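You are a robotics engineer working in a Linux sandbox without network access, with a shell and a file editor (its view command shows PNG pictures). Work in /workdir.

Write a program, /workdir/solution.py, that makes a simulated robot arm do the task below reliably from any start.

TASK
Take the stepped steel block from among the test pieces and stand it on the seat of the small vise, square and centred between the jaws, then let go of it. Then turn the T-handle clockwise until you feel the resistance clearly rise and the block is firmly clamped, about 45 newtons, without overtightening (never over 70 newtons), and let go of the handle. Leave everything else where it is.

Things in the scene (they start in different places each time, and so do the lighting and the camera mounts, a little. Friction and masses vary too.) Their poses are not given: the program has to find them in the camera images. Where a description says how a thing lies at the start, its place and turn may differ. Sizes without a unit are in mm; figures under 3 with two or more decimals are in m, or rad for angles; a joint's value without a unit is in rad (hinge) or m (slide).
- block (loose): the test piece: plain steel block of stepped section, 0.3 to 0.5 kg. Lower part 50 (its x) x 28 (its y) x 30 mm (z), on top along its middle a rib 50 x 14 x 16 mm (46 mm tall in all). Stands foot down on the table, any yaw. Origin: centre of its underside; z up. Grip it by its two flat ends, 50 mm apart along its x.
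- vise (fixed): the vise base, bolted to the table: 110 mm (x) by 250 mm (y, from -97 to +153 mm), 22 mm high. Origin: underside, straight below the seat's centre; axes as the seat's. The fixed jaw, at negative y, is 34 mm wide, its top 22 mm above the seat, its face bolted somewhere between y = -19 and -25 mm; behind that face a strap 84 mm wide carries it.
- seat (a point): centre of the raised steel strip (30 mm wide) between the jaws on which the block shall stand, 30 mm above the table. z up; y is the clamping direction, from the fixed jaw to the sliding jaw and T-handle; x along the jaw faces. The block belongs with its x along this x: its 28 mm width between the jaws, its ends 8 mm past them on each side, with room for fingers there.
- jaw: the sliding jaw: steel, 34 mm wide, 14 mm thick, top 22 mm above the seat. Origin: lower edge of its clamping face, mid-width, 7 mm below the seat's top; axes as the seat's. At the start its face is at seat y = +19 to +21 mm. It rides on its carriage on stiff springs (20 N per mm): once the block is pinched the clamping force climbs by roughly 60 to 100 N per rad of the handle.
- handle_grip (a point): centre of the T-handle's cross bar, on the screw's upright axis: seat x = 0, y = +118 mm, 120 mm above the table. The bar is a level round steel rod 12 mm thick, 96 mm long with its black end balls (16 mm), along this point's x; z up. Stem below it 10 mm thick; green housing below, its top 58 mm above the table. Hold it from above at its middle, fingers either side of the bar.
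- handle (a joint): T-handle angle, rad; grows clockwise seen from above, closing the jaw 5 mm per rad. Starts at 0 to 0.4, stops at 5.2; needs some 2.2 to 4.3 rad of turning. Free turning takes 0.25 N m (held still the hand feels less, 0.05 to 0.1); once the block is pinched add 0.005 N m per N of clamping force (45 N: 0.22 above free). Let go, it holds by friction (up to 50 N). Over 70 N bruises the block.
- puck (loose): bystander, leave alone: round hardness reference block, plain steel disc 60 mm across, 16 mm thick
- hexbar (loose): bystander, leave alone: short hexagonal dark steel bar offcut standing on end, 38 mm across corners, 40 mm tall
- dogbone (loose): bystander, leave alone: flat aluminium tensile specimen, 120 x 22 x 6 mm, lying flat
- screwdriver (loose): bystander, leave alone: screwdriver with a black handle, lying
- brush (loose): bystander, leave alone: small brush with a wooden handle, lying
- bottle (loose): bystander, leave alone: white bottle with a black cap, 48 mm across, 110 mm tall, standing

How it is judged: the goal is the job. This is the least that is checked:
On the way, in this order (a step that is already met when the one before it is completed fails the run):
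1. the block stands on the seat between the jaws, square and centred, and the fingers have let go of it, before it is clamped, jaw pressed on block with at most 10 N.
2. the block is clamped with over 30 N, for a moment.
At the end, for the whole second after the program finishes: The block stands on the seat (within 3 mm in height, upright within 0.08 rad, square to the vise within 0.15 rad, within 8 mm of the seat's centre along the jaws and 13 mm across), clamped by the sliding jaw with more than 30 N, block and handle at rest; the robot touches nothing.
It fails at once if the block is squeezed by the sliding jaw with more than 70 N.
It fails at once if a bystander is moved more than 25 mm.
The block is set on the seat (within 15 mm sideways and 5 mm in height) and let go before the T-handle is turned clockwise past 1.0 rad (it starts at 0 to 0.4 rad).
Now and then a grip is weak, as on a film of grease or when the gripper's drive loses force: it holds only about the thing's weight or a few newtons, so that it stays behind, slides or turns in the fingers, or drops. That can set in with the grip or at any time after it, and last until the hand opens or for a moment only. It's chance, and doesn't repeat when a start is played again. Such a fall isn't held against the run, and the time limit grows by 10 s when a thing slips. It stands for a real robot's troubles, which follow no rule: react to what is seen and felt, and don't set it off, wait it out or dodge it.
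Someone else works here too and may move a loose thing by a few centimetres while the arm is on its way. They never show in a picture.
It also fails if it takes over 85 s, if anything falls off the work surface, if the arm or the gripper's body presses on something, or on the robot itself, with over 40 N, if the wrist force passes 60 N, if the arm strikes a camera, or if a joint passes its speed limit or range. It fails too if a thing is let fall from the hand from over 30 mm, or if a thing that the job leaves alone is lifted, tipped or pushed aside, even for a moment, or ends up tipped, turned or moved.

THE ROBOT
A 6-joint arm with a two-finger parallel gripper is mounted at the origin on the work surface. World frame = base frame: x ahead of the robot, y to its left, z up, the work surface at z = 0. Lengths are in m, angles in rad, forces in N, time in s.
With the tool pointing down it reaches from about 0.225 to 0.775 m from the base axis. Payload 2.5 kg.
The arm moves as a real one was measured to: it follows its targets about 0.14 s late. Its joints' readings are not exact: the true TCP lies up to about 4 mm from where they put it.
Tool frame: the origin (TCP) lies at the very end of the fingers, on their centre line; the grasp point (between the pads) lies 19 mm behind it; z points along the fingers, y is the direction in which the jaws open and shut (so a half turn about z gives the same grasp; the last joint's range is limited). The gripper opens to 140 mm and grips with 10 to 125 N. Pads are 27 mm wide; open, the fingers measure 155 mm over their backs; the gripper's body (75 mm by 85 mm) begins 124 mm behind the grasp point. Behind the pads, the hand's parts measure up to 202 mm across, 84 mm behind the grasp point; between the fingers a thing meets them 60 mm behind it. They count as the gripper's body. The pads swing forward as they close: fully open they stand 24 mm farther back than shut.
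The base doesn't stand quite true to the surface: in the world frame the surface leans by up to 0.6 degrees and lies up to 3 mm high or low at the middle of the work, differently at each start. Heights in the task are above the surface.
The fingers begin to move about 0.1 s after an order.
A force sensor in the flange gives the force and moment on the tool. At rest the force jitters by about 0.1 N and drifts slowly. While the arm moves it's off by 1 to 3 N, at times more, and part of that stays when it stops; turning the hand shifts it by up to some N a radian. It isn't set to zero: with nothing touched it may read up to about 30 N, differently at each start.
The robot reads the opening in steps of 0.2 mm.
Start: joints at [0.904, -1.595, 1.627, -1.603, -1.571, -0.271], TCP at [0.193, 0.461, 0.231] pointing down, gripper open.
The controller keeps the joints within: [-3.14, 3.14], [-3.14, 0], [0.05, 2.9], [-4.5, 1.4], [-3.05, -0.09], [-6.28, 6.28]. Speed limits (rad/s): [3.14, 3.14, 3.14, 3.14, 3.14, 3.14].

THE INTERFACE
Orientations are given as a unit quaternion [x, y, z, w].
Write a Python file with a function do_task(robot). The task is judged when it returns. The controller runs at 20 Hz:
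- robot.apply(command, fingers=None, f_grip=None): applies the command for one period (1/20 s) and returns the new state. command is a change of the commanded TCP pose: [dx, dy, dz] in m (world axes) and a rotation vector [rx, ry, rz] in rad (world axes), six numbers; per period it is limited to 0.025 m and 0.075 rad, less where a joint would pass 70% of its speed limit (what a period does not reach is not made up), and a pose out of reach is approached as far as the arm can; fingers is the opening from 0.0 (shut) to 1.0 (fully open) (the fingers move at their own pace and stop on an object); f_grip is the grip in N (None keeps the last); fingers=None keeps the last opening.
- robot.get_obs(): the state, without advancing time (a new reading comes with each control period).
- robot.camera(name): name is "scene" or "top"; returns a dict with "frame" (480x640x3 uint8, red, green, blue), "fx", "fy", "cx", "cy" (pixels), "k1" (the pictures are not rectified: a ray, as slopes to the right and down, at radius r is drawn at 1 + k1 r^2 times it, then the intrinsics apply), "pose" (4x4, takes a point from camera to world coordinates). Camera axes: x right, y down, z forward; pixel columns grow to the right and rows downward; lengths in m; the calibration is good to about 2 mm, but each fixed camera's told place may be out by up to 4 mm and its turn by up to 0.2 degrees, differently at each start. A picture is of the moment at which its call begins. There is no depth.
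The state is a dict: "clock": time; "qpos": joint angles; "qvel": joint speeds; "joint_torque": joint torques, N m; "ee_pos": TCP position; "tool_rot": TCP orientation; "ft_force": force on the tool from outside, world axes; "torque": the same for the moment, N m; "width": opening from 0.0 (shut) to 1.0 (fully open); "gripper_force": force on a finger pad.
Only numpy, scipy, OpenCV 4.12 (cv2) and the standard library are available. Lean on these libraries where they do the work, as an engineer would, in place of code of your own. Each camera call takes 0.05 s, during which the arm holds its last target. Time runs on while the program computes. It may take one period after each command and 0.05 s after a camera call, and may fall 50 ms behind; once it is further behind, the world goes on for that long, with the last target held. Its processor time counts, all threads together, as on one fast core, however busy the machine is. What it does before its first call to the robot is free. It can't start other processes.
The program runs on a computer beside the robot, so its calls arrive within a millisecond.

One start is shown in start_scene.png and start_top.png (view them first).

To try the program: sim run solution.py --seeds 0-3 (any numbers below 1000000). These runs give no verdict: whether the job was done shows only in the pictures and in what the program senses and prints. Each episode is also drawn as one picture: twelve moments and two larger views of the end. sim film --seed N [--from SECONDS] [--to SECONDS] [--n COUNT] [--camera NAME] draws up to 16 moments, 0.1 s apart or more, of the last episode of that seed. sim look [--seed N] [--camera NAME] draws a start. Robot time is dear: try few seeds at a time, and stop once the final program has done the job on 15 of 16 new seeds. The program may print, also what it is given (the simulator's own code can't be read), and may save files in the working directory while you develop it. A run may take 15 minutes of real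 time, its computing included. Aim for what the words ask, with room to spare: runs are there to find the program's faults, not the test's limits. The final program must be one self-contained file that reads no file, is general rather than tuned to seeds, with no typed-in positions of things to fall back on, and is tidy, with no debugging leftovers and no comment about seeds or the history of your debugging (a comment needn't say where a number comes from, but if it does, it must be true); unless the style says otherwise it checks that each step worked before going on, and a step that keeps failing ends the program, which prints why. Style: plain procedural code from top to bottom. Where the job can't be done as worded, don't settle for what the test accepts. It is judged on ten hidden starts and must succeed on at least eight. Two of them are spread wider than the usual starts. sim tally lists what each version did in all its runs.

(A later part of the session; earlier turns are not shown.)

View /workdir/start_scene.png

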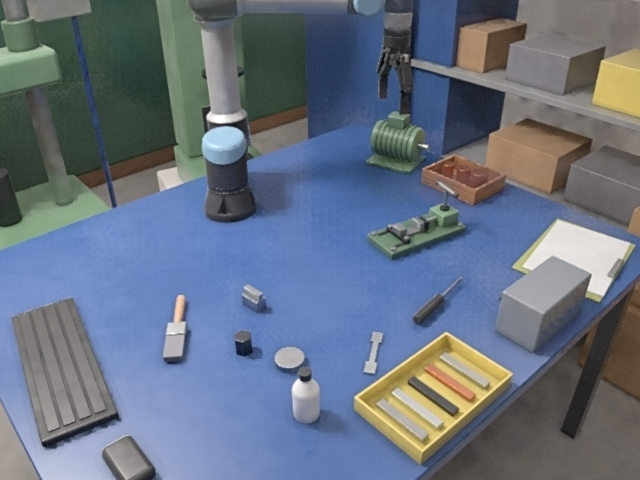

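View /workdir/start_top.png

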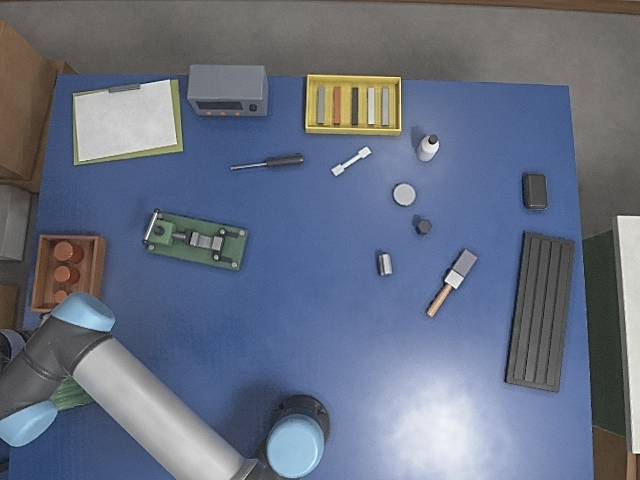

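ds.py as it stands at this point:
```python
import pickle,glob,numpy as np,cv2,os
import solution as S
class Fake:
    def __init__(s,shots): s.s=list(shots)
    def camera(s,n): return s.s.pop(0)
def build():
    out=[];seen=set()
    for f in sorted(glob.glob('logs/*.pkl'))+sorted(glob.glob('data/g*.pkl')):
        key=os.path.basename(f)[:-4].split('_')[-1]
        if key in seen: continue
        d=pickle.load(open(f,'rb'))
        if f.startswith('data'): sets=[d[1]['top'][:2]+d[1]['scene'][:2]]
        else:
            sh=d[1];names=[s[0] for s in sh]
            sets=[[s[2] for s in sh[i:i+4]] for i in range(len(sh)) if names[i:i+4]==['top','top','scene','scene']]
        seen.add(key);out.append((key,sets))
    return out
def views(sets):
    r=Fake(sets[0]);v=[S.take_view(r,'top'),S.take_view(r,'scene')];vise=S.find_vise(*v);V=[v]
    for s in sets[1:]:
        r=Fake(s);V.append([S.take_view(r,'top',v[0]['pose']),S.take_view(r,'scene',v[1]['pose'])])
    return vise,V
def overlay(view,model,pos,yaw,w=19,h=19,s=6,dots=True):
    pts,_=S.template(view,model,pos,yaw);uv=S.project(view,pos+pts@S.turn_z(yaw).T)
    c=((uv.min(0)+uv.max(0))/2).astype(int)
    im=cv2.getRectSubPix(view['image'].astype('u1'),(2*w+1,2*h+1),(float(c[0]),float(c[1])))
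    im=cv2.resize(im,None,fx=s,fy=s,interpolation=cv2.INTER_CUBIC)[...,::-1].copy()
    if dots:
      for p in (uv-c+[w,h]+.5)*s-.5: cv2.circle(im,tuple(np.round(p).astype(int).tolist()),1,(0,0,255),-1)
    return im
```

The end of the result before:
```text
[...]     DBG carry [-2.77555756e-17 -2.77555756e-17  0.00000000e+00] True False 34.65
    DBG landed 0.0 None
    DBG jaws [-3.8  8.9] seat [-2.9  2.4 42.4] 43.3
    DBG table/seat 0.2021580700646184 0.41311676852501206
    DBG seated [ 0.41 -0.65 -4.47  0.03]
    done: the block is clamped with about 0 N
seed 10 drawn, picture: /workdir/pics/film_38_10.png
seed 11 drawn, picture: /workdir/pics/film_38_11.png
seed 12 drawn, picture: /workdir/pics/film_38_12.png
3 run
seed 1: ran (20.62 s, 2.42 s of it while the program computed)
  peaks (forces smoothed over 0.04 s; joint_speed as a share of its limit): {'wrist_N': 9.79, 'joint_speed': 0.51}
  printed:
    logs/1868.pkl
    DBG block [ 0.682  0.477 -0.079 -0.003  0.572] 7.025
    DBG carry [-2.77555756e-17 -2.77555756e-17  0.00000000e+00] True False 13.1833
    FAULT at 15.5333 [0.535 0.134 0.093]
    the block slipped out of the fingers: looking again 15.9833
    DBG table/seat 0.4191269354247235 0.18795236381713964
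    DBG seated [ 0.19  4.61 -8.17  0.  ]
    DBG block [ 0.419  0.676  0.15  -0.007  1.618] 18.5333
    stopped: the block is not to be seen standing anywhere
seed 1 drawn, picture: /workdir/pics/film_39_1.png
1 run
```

```bash
cd /workdir; cat > t4.py <<'E'
from ds import *
import sys
ims=[]
for n in sys.argv[1:]:
    rows,sh=pickle.load(open(f'logs/{n}.pkl','rb'));names=[s[0] for s in sh]
    t=[r for r in rows if r[1] is not None and abs(r[1]*140-51)<.01][-1][3]
    i=[i for i in range(len(sh)) if names[i:i+4]==['top','top','scene','scene'] and sh[i][1]['clock']>t['clock']][0]
    p=t['ee_pos']*[1,1,0]+[0,.03,.02]
    ims.append(np.hstack([cv2.resize(cv2.getRectSubPix(sh[k][2]['frame'],(120,100),tuple(S.project(sh[k][2],p)))[...,::-1],None,fx=4,fy=4,interpolation=cv2.INTER_CUBIC) for k in (i,i+2)]))
ims+=[ims[0]*0]
cv2.imwrite('z.png',np.vstack([np.hstack(ims[i*2:i*2+2]) for i in range(len(ims)//2)]))
E
python3 t4.py 2875 6784 3782 4683 10506 5920 16125 1868; cp z.png z1.png; python3 pl.py 5920 12.5 17 2875 18 22
```

View /workdir/z1.png

View /workdir/z.png

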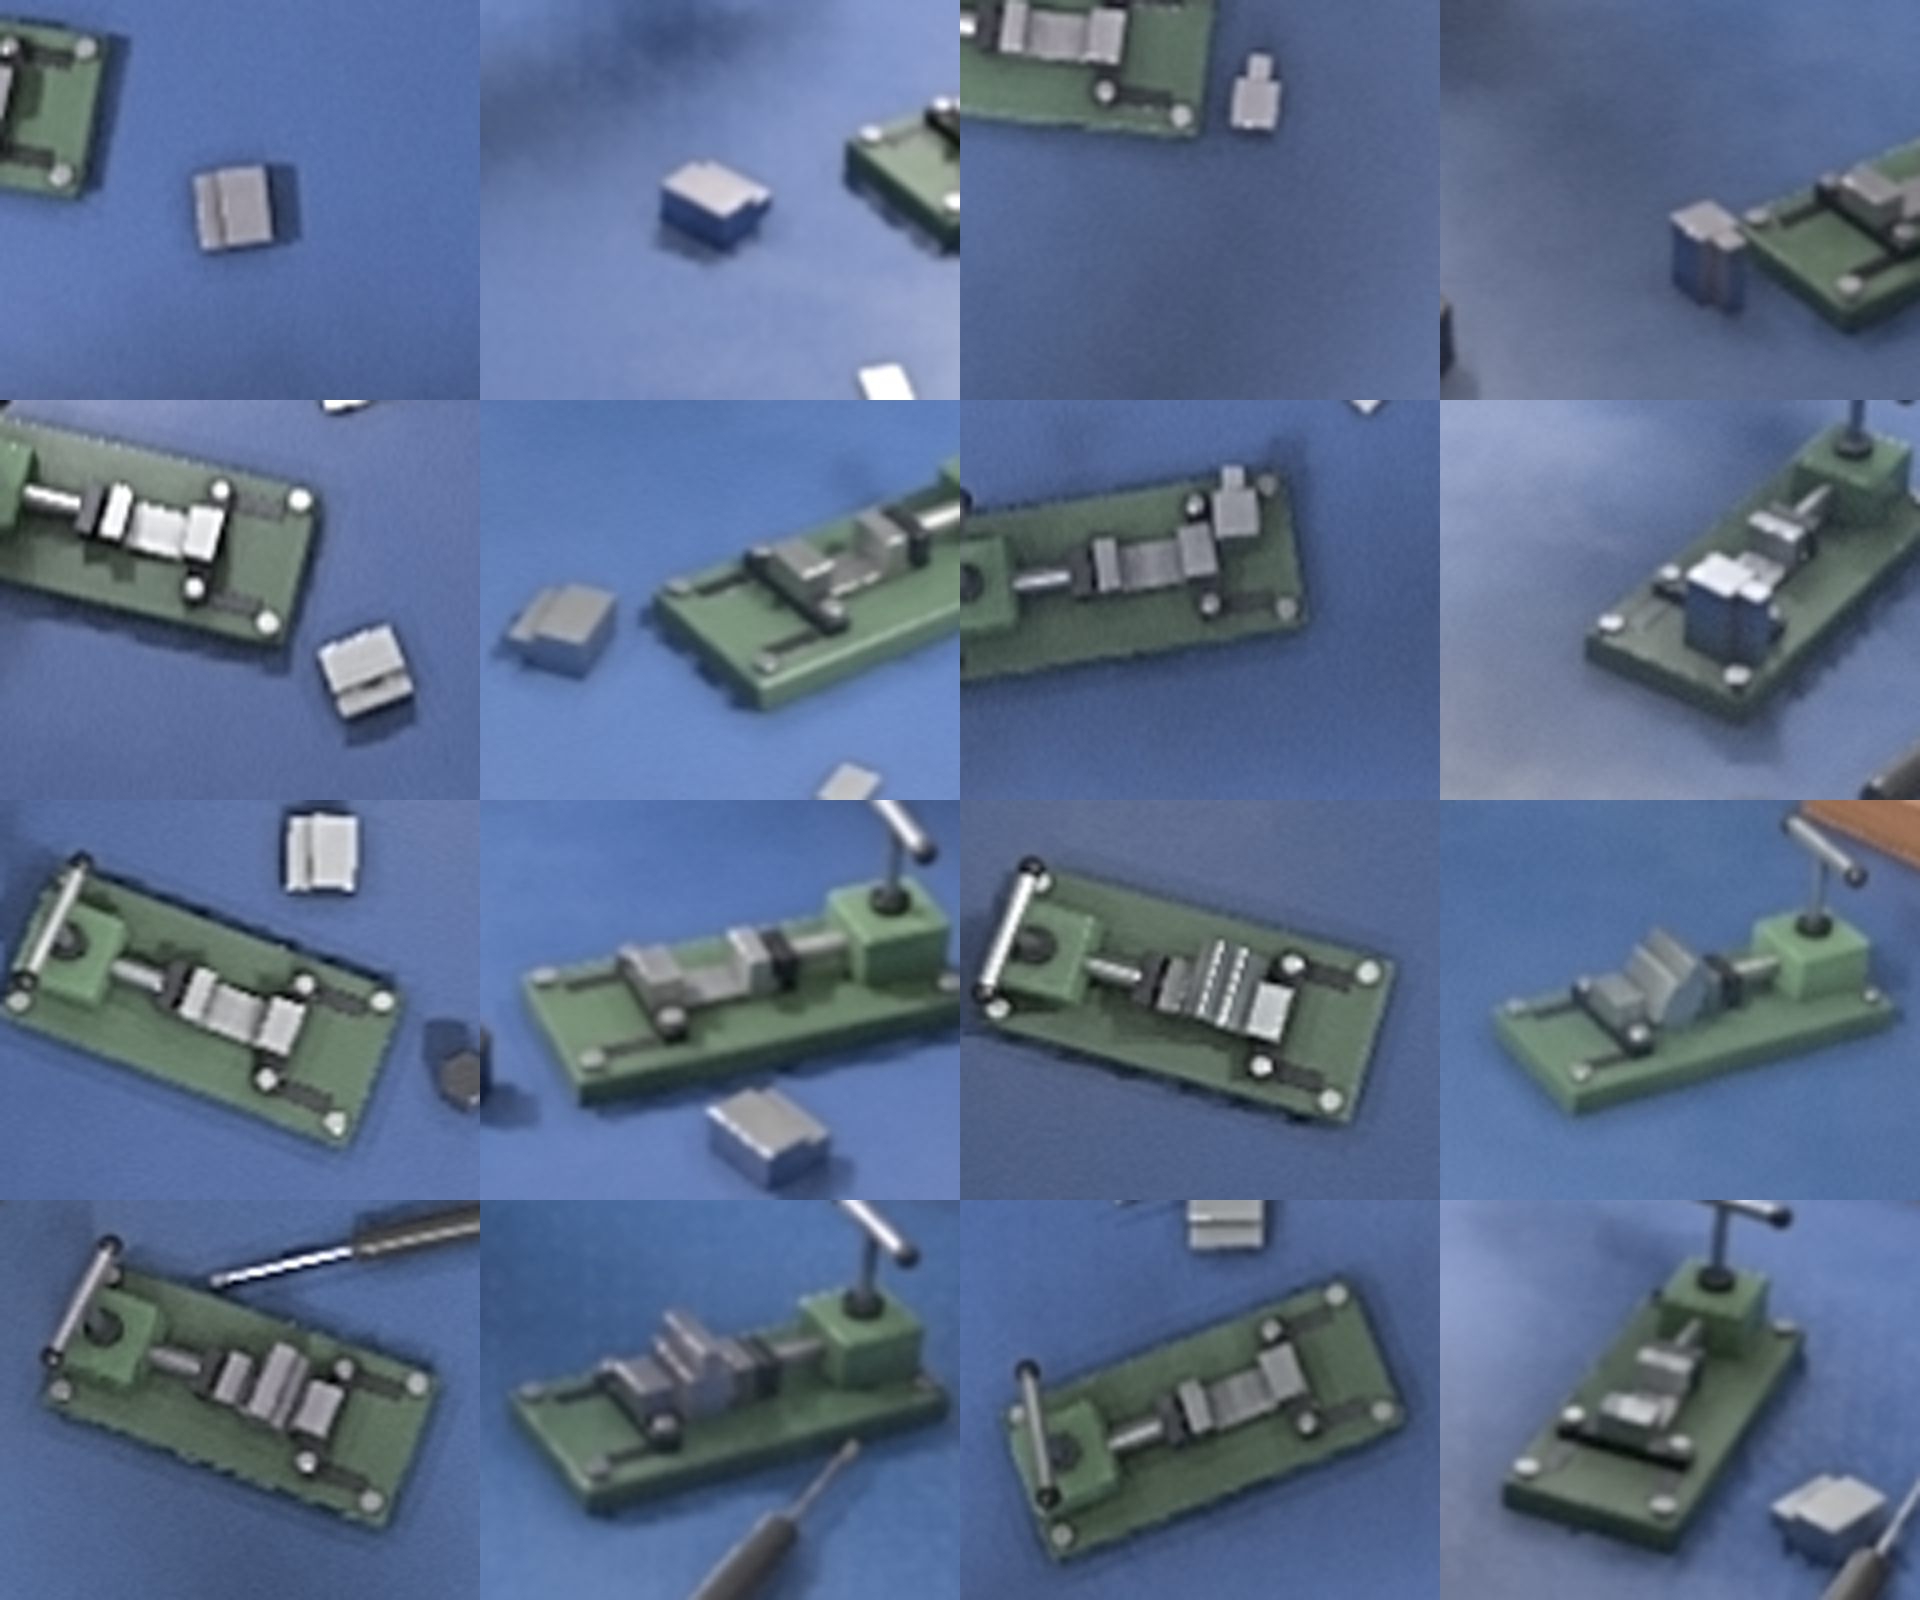

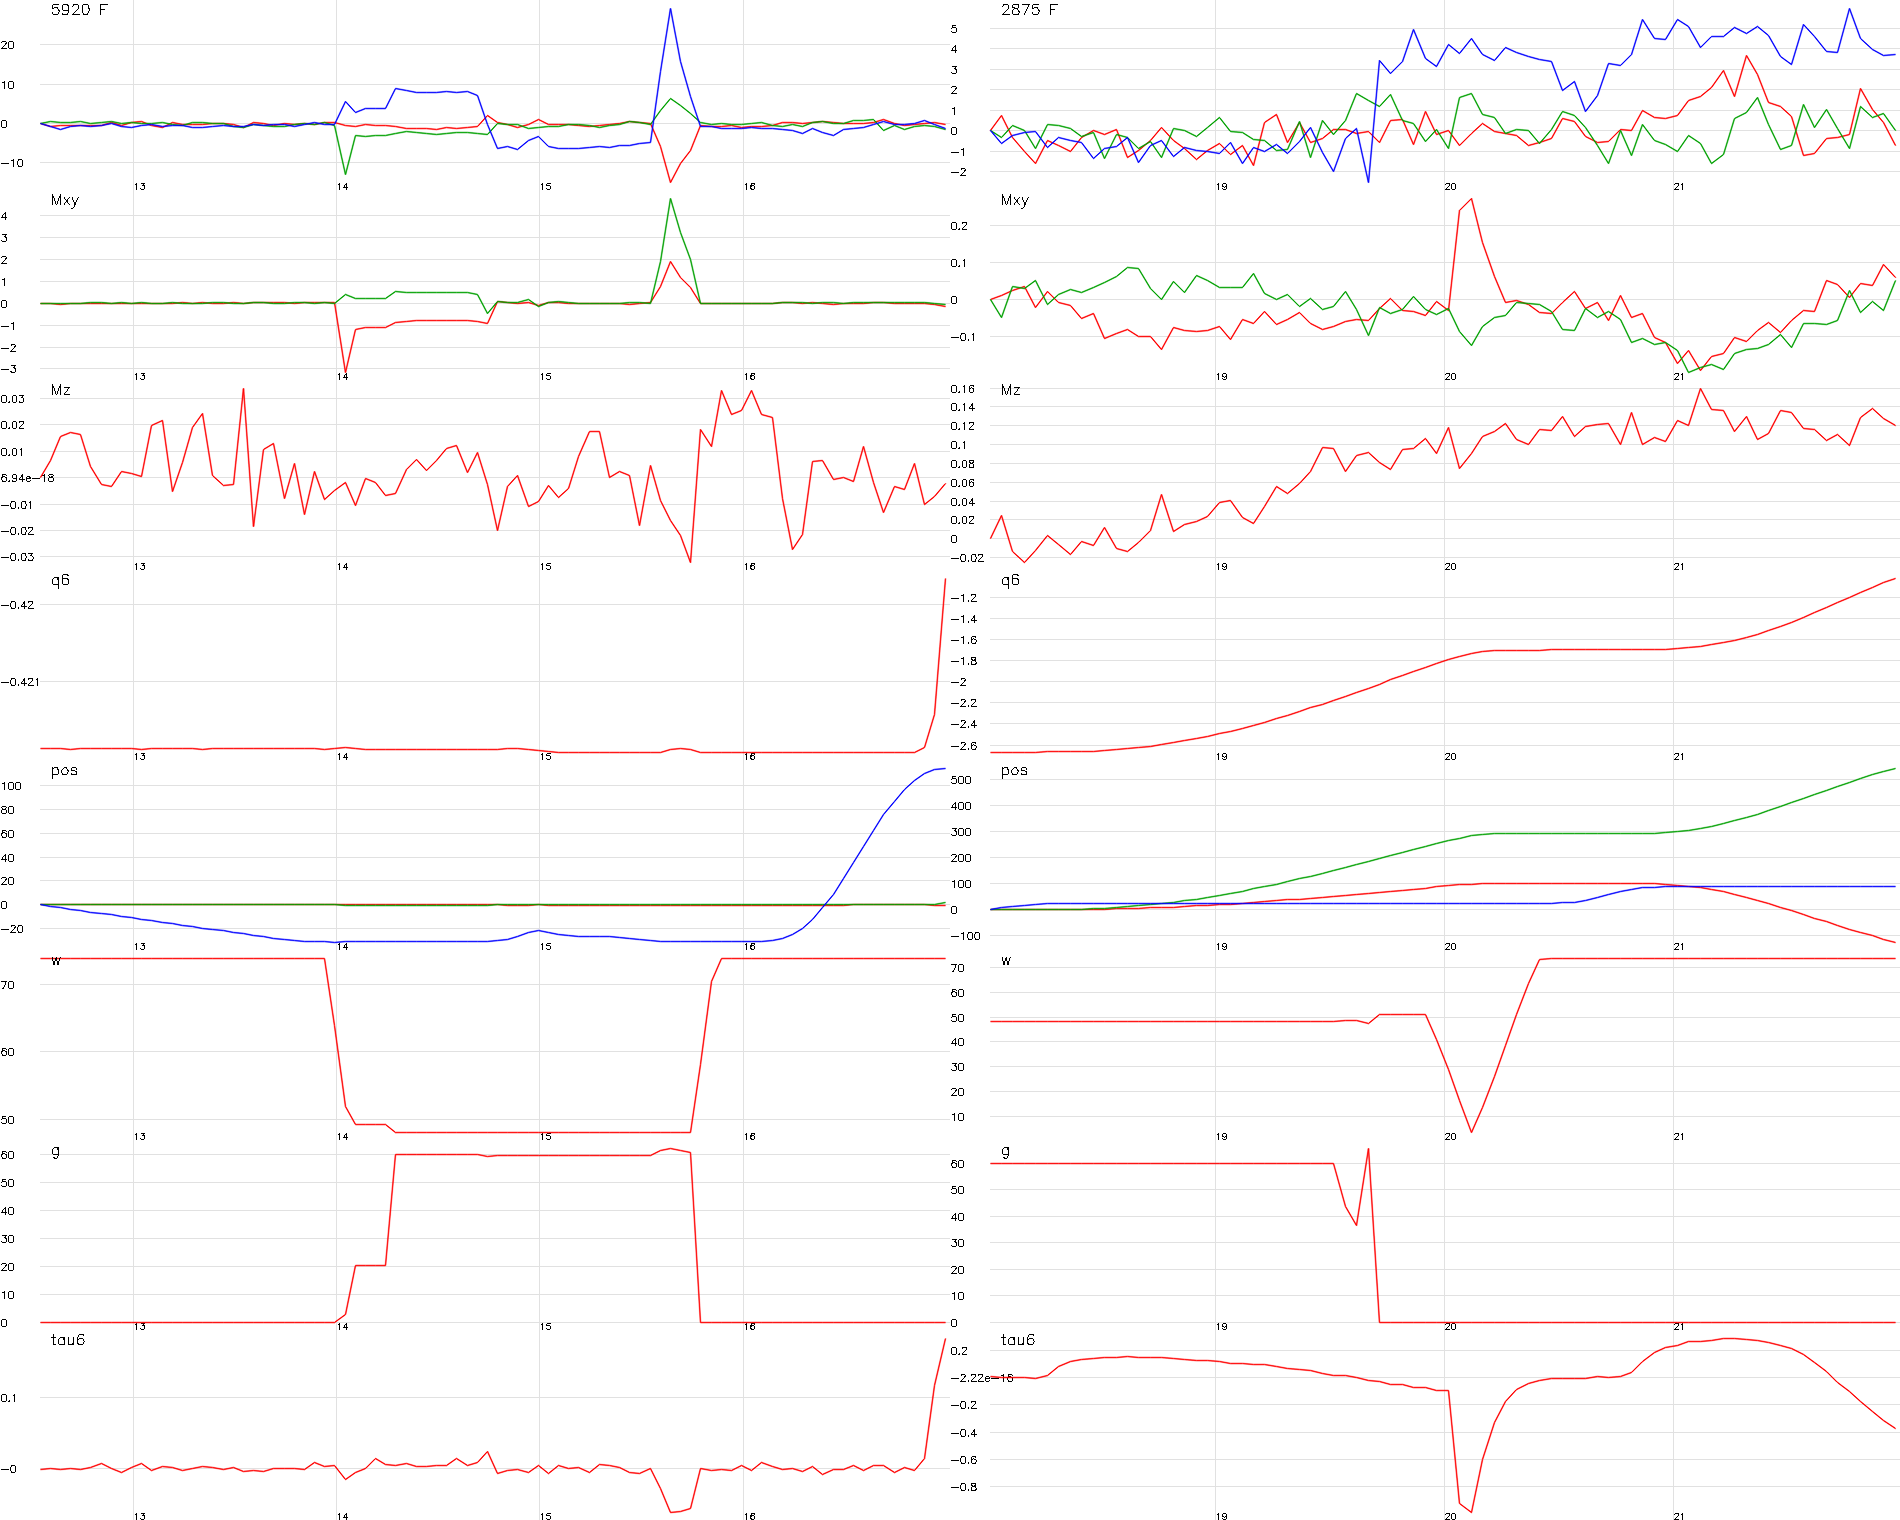

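```bash
cd /workdir; cat > dips.py <<'E'
import pickle,glob,numpy as np,sys
for f in sorted(glob.glob(sys.argv[1]+'/*.pkl')):
    rows,_=pickle.load(open(f,'rb'))
    g=np.array([r[3]['gripper_force'] for r in rows]);c=np.array([r[1] if r[1] is not None else -1 for r in rows]);w=np.array([r[3]['width'] for r in rows])*140
    last=-99
    for i in range(12,len(g)-6):
        if g[i-1]>50 and g[i]<50 and i-last>10 and (c[i-3:i+1]<=0).any():
            last=i;print(f,round(rows[i][3]['clock'],2),g[i-2:i+6].round(0),w[i-2:i+6].round(1),(c[i-2:i+6]*140).round(0))
E
python3 dips.py logs0 | grep -v "7[46]\.\]\|4[04]\.\]"; echo; python3 dips.py logs | grep -v "7[46]\.\]\|4[04]\.\]"; sim tally
```

```text

logs/10506.pkl 17.99 [60. 60.  0.  0.  0.  0.  0.  0.] [47.9 47.9 51.  51.  51.  51.  51.  41. ] [51. 51. 51. 51. 51.  0.  0.  0.]
logs/16125.pkl 21.1 [60. 60.  0.  0.  0.  0.  0.  0.] [48.3 48.3 51.  51.  51.  51.  51.  41. ] [51. 51. 51. 51. 51.  0.  0.  0.]
logs/1868.pkl 15.68 [60. 60.  0.  0.  0.  0.  0.  0.] [48.1 48.1 51.  51.  51.  51.  51.  41. ] [51. 51. 51. 51. 51.  0.  0.  0.]
logs/2875.pkl 19.57 [60. 60. 44. 37. 66.  0.  0.  0.] [48.1 48.1 48.6 48.8 47.6 51.  51.  51. ] [ 0.  0.  0. 51. 51. 51. 51. 51.]
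logs/3782.pkl 20.7 [60. 60.  0.  0.  0.  0.  0.  0.] [48.1 48.1 51.  51.  51.  51.  51.  41. ] [51. 51. 51. 51. 51.  0.  0.  0.]
logs/4683.pkl 19.94 [60. 60.  0.  0.  0.  0.  0.  0.] [48.3 48.3 51.  51.  51.  51.  51.  41. ] [51. 51. 51. 51. 51.  0.  0.  0.]
logs/5920.pkl 27.15 [60. 60.  0.  0.  0.  0.  0.  0.] [48.1 48.1 51.  51.  51.  51.  51.  41. ] [51. 51. 51. 51. 51.  0.  0.  0.]
logs/6784.pkl 20.93 [60. 60.  0.  0.  0.  0.  0.  0.] [48.1 48.1 51.  51.  51.  51.  51.  41. ] [51. 51. 51. 51. 51.  0.  0.  0.]
version 1, grab.py: 4 runs, on seeds 0-3; peak wrist force 0 N, highest fall 0 mm, largest shift of a thing to be left alone 0 mm
version 2, grab.py: 12 runs, on seeds 4-15; peak wrist force 0 N, highest fall 0 mm, largest shift of a thing to be left alone 0 mm
version 3, dev.py: 3 runs, on seeds 0-2; peak wrist force 31 N, highest fall 0 mm, largest shift of a thing to be left alone 0 mm
version 4, dev.py: 12 runs, on seeds 1-12; peak wrist force 22 N, highest fall 0 mm, largest shift of a thing to be left alone 0 mm
version 5, dev.py: 8 runs, on seeds 1,4-7,10-12; peak wrist force 27 N, highest fall 59 mm, largest shift of a thing to be left alone 16 mm
The program as it stands hasn't run.
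```

```bash
cd /workdir; cat > ik.py <<'E'
import numpy as np
from scipy.optimize import least_squares
from scipy.spatial.transform import Rotation as R
DH=[(.1625,0,np.pi/2),(0,-.425,0),(0,-.3922,0),(.1333,0,np.pi/2),(.0997,0,-np.pi/2),(.0996,0,0)]
def fk(q):
    T=np.diag([-1.,-1,1,1]);P=[]
    for t,(d,a,al) in zip(q,DH):
        c,s,ca,sa=np.cos(t),np.sin(t),np.cos(al),np.sin(al)
        T=T@np.array([[c,-s*ca,s*sa,a*c],[s,c*ca,-c*sa,a*s],[0,sa,ca,d],[0,0,0,1]]);P.append(T[:3,3])
    return T,np.array(P)
q0=np.array([0.903696,-1.5945,1.6272,-1.6035,-1.5708,-0.2713]);T,P=fk(q0);L=T[2,3]-.2312;print(T.round(3),L)
def ik(p,Rm,q):
    def f(q):
        T,_=fk(q);return np.r_[T[:3,3]+L*T[:3,2]-p,.3*R.from_matrix(T[:3,:3]@Rm.T).as_rotvec()]
    r=least_squares(f,q);return r.x,r.cost
for r in (.33,.42):
  for a in range(-180,180,30):
    d=np.array([np.cos(np.radians(a)),np.sin(np.radians(a)),0]);q=q0.copy();q[0]=-.3;mx=0
    for k,l in enumerate(np.linspace(0,np.radians(67),20)):
        qn,c=ik(np.array([r,0,.10]),R.from_rotvec(np.cross(d,[0,0,1])*l).as_matrix()@np.diag([1.,-1,-1]),q)
        if k: mx=max(mx,abs(qn-q).max()/np.radians(67/19))
        q=qn
    q,c=ik(np.array([r,0,.022]),R.from_rotvec(np.cross(d,[0,0,1])*l).as_matrix()@np.diag([1.,-1,-1]),q)
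    _,P=fk(q);print(r,a,q.round(2),'rate',round(mx,1),'z fore/w1/w2',P[2:5,2].round(3),'w2',P[4,:2].round(2),'fore',P[2,:2].round(2),'%.0e'%c)
E
python3 ik.py
```

```text
[[ 0.923 -0.386  0.     0.193]
 [-0.386 -0.923  0.     0.461]
 [ 0.    -0.    -1.     0.475]
 [ 0.     0.     0.     1.   ]] 0.24375832115841603
0.33 -180 [-0.21 -0.85  1.5  -1.05 -1.76 -1.65] rate 1.0 z fore/w1/w2 [0.248 0.248 0.156] w2 [0.65 0.  ] fore [ 0.58 -0.12] 9e-19
0.33 -150 [ 0.04 -0.9   1.59 -1.14 -2.01 -1.25] rate 0.9 z fore/w1/w2 [0.246 0.246 0.156] w2 [0.6  0.16] fore [0.57 0.02] 1e-18
0.33 -120 [ 0.27 -1.02  1.83 -1.34 -2.27 -0.89] rate 1.1 z fore/w1/w2 [0.242 0.242 0.156] w2 [0.49 0.27] fore [0.47 0.13] 3e-18
0.33 -90 [ 0.47 -1.2   2.19 -1.75 -2.54 -0.66] rate 1.4 z fore/w1/w2 [0.229 0.229 0.156] w2 [0.33 0.32] fore [0.33 0.17] 9e-17
0.33 -60 [ 0.58 -1.21  2.66 -2.88 -2.74 -0.89] rate 1.4 z fore/w1/w2 [0.17  0.17  0.156] w2 [0.17 0.27] fore [0.16 0.11] 6e-25
0.33 -30 [ 0.31 -0.05  2.9  -5.43 -2.32 -1.69] rate 10.0 z fore/w1/w2 [0.072 0.072 0.156] w2 [0.06 0.16] fore [0.05 0.01] 1e-28
0.33 0 [-2.81 -3.12  2.91 -0.22 -1.48 -4.58] rate 13.4 z fore/w1/w2 [0.253 0.253 0.162] w2 [ 0.04 -0.13] fore [0.04 0.01] 4e-03
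0.33 30 [-2.15 -2.08  2.9  -1.26 -1.14 -3.99] rate 2.7 z fore/w1/w2 [0.246 0.246 0.156] w2 [ 0.06 -0.16] fore [-0.03 -0.05] 5e-19
0.33 60 [-1.43 -1.45  2.5  -1.54 -0.97 -3.37] rate 1.4 z fore/w1/w2 [0.244 0.244 0.156] w2 [ 0.17 -0.27] fore [ 0.03 -0.25] 7e-27
0.33 90 [-1.06 -1.2   2.12 -1.37 -1.1  -2.93] rate 1.0 z fore/w1/w2 [0.246 0.246 0.156] w2 [ 0.33 -0.32] fore [ 0.19 -0.34] 5e-17
0.33 120 [-0.75 -1.01  1.8  -1.2  -1.3  -2.5 ] rate 0.8 z fore/w1/w2 [0.247 0.247 0.156] w2 [ 0.49 -0.27] fore [ 0.37 -0.34] 2e-18
0.33 150 [-0.47 -0.9   1.58 -1.08 -1.52 -2.07] rate 0.9 z fore/w1/w2 [0.248 0.248 0.156] w2 [ 0.6  -0.16] fore [ 0.51 -0.26] 1e-18
0.42 -180 [-0.18 -0.67  1.13 -0.88 -1.74 -1.64] rate 1.1 z fore/w1/w2 [0.248 0.248 0.156] w2 [0.74 0.  ] fore [ 0.67 -0.12] 6e-18
0.42 -150 [ 0.04 -0.73  1.26 -0.98 -2.02 -1.25] rate 1.0 z fore/w1/w2 [0.246 0.246 0.156] w2 [0.69 0.16] fore [0.66 0.02] 2e-18
0.42 -120 [ 0.23 -0.88  1.57 -1.24 -2.3  -0.92] rate 1.1 z fore/w1/w2 [0.241 0.241 0.156] w2 [0.58 0.27] fore [0.56 0.13] 9e-19
0.42 -90 [ 0.39 -1.08  2.01 -1.77 -2.59 -0.76] rate 1.5 z fore/w1/w2 [0.223 0.223 0.156] w2 [0.42 0.32] fore [0.4  0.16] 8e-18
0.42 -60 [ 0.45 -1.04  2.51 -3.21 -2.73 -1.24] rate 1.1 z fore/w1/w2 [0.139 0.139 0.156] w2 [0.26 0.27] fore [0.23 0.11] 4e-17
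0.42 -30 [ 0.16 -0.52  2.77 -4.9  -2.19 -1.79] rate 4.0 z fore/w1/w2 [0.069 0.069 0.156] w2 [0.15 0.16] fore [0.12 0.02] 1e-17
0.42 0 [-1.57 -4.21  2.91 -0.28 -0.44 -3.14] rate 14.2 z fore/w1/w2 [0.168 0.168 0.168] w2 [ 0.13 -0.  ] fore [0.  0.1] 4e-04
0.42 30 [-1.49 -1.73  2.86 -1.91 -0.59 -3.5 ] rate 2.2 z fore/w1/w2 [0.227 0.227 0.156] w2 [ 0.15 -0.16] fore [ 0.01 -0.1 ] 6e-18
0.42 60 [-1.17 -1.34  2.38 -1.66 -0.74 -3.18] rate 1.2 z fore/w1/w2 [0.238 0.238 0.156] w2 [ 0.26 -0.27] fore [ 0.12 -0.27] 4e-29
0.42 90 [-0.9  -1.08  1.92 -1.34 -0.96 -2.84] rate 0.9 z fore/w1/w2 [0.244 0.244 0.156] w2 [ 0.42 -0.32] fore [ 0.29 -0.36] 6e-18
0.42 120 [-0.65 -0.87  1.53 -1.09 -1.21 -2.46] rate 0.9 z fore/w1/w2 [0.247 0.247 0.156] w2 [ 0.58 -0.27] fore [ 0.46 -0.35] 9e-19
0.42 150 [-0.41 -0.72  1.24 -0.92 -1.47 -2.05] rate 1.1 z fore/w1/w2 [0.248 0.248 0.156] w2 [ 0.69 -0.16] fore [ 0.6  -0.26] 2e-18
```

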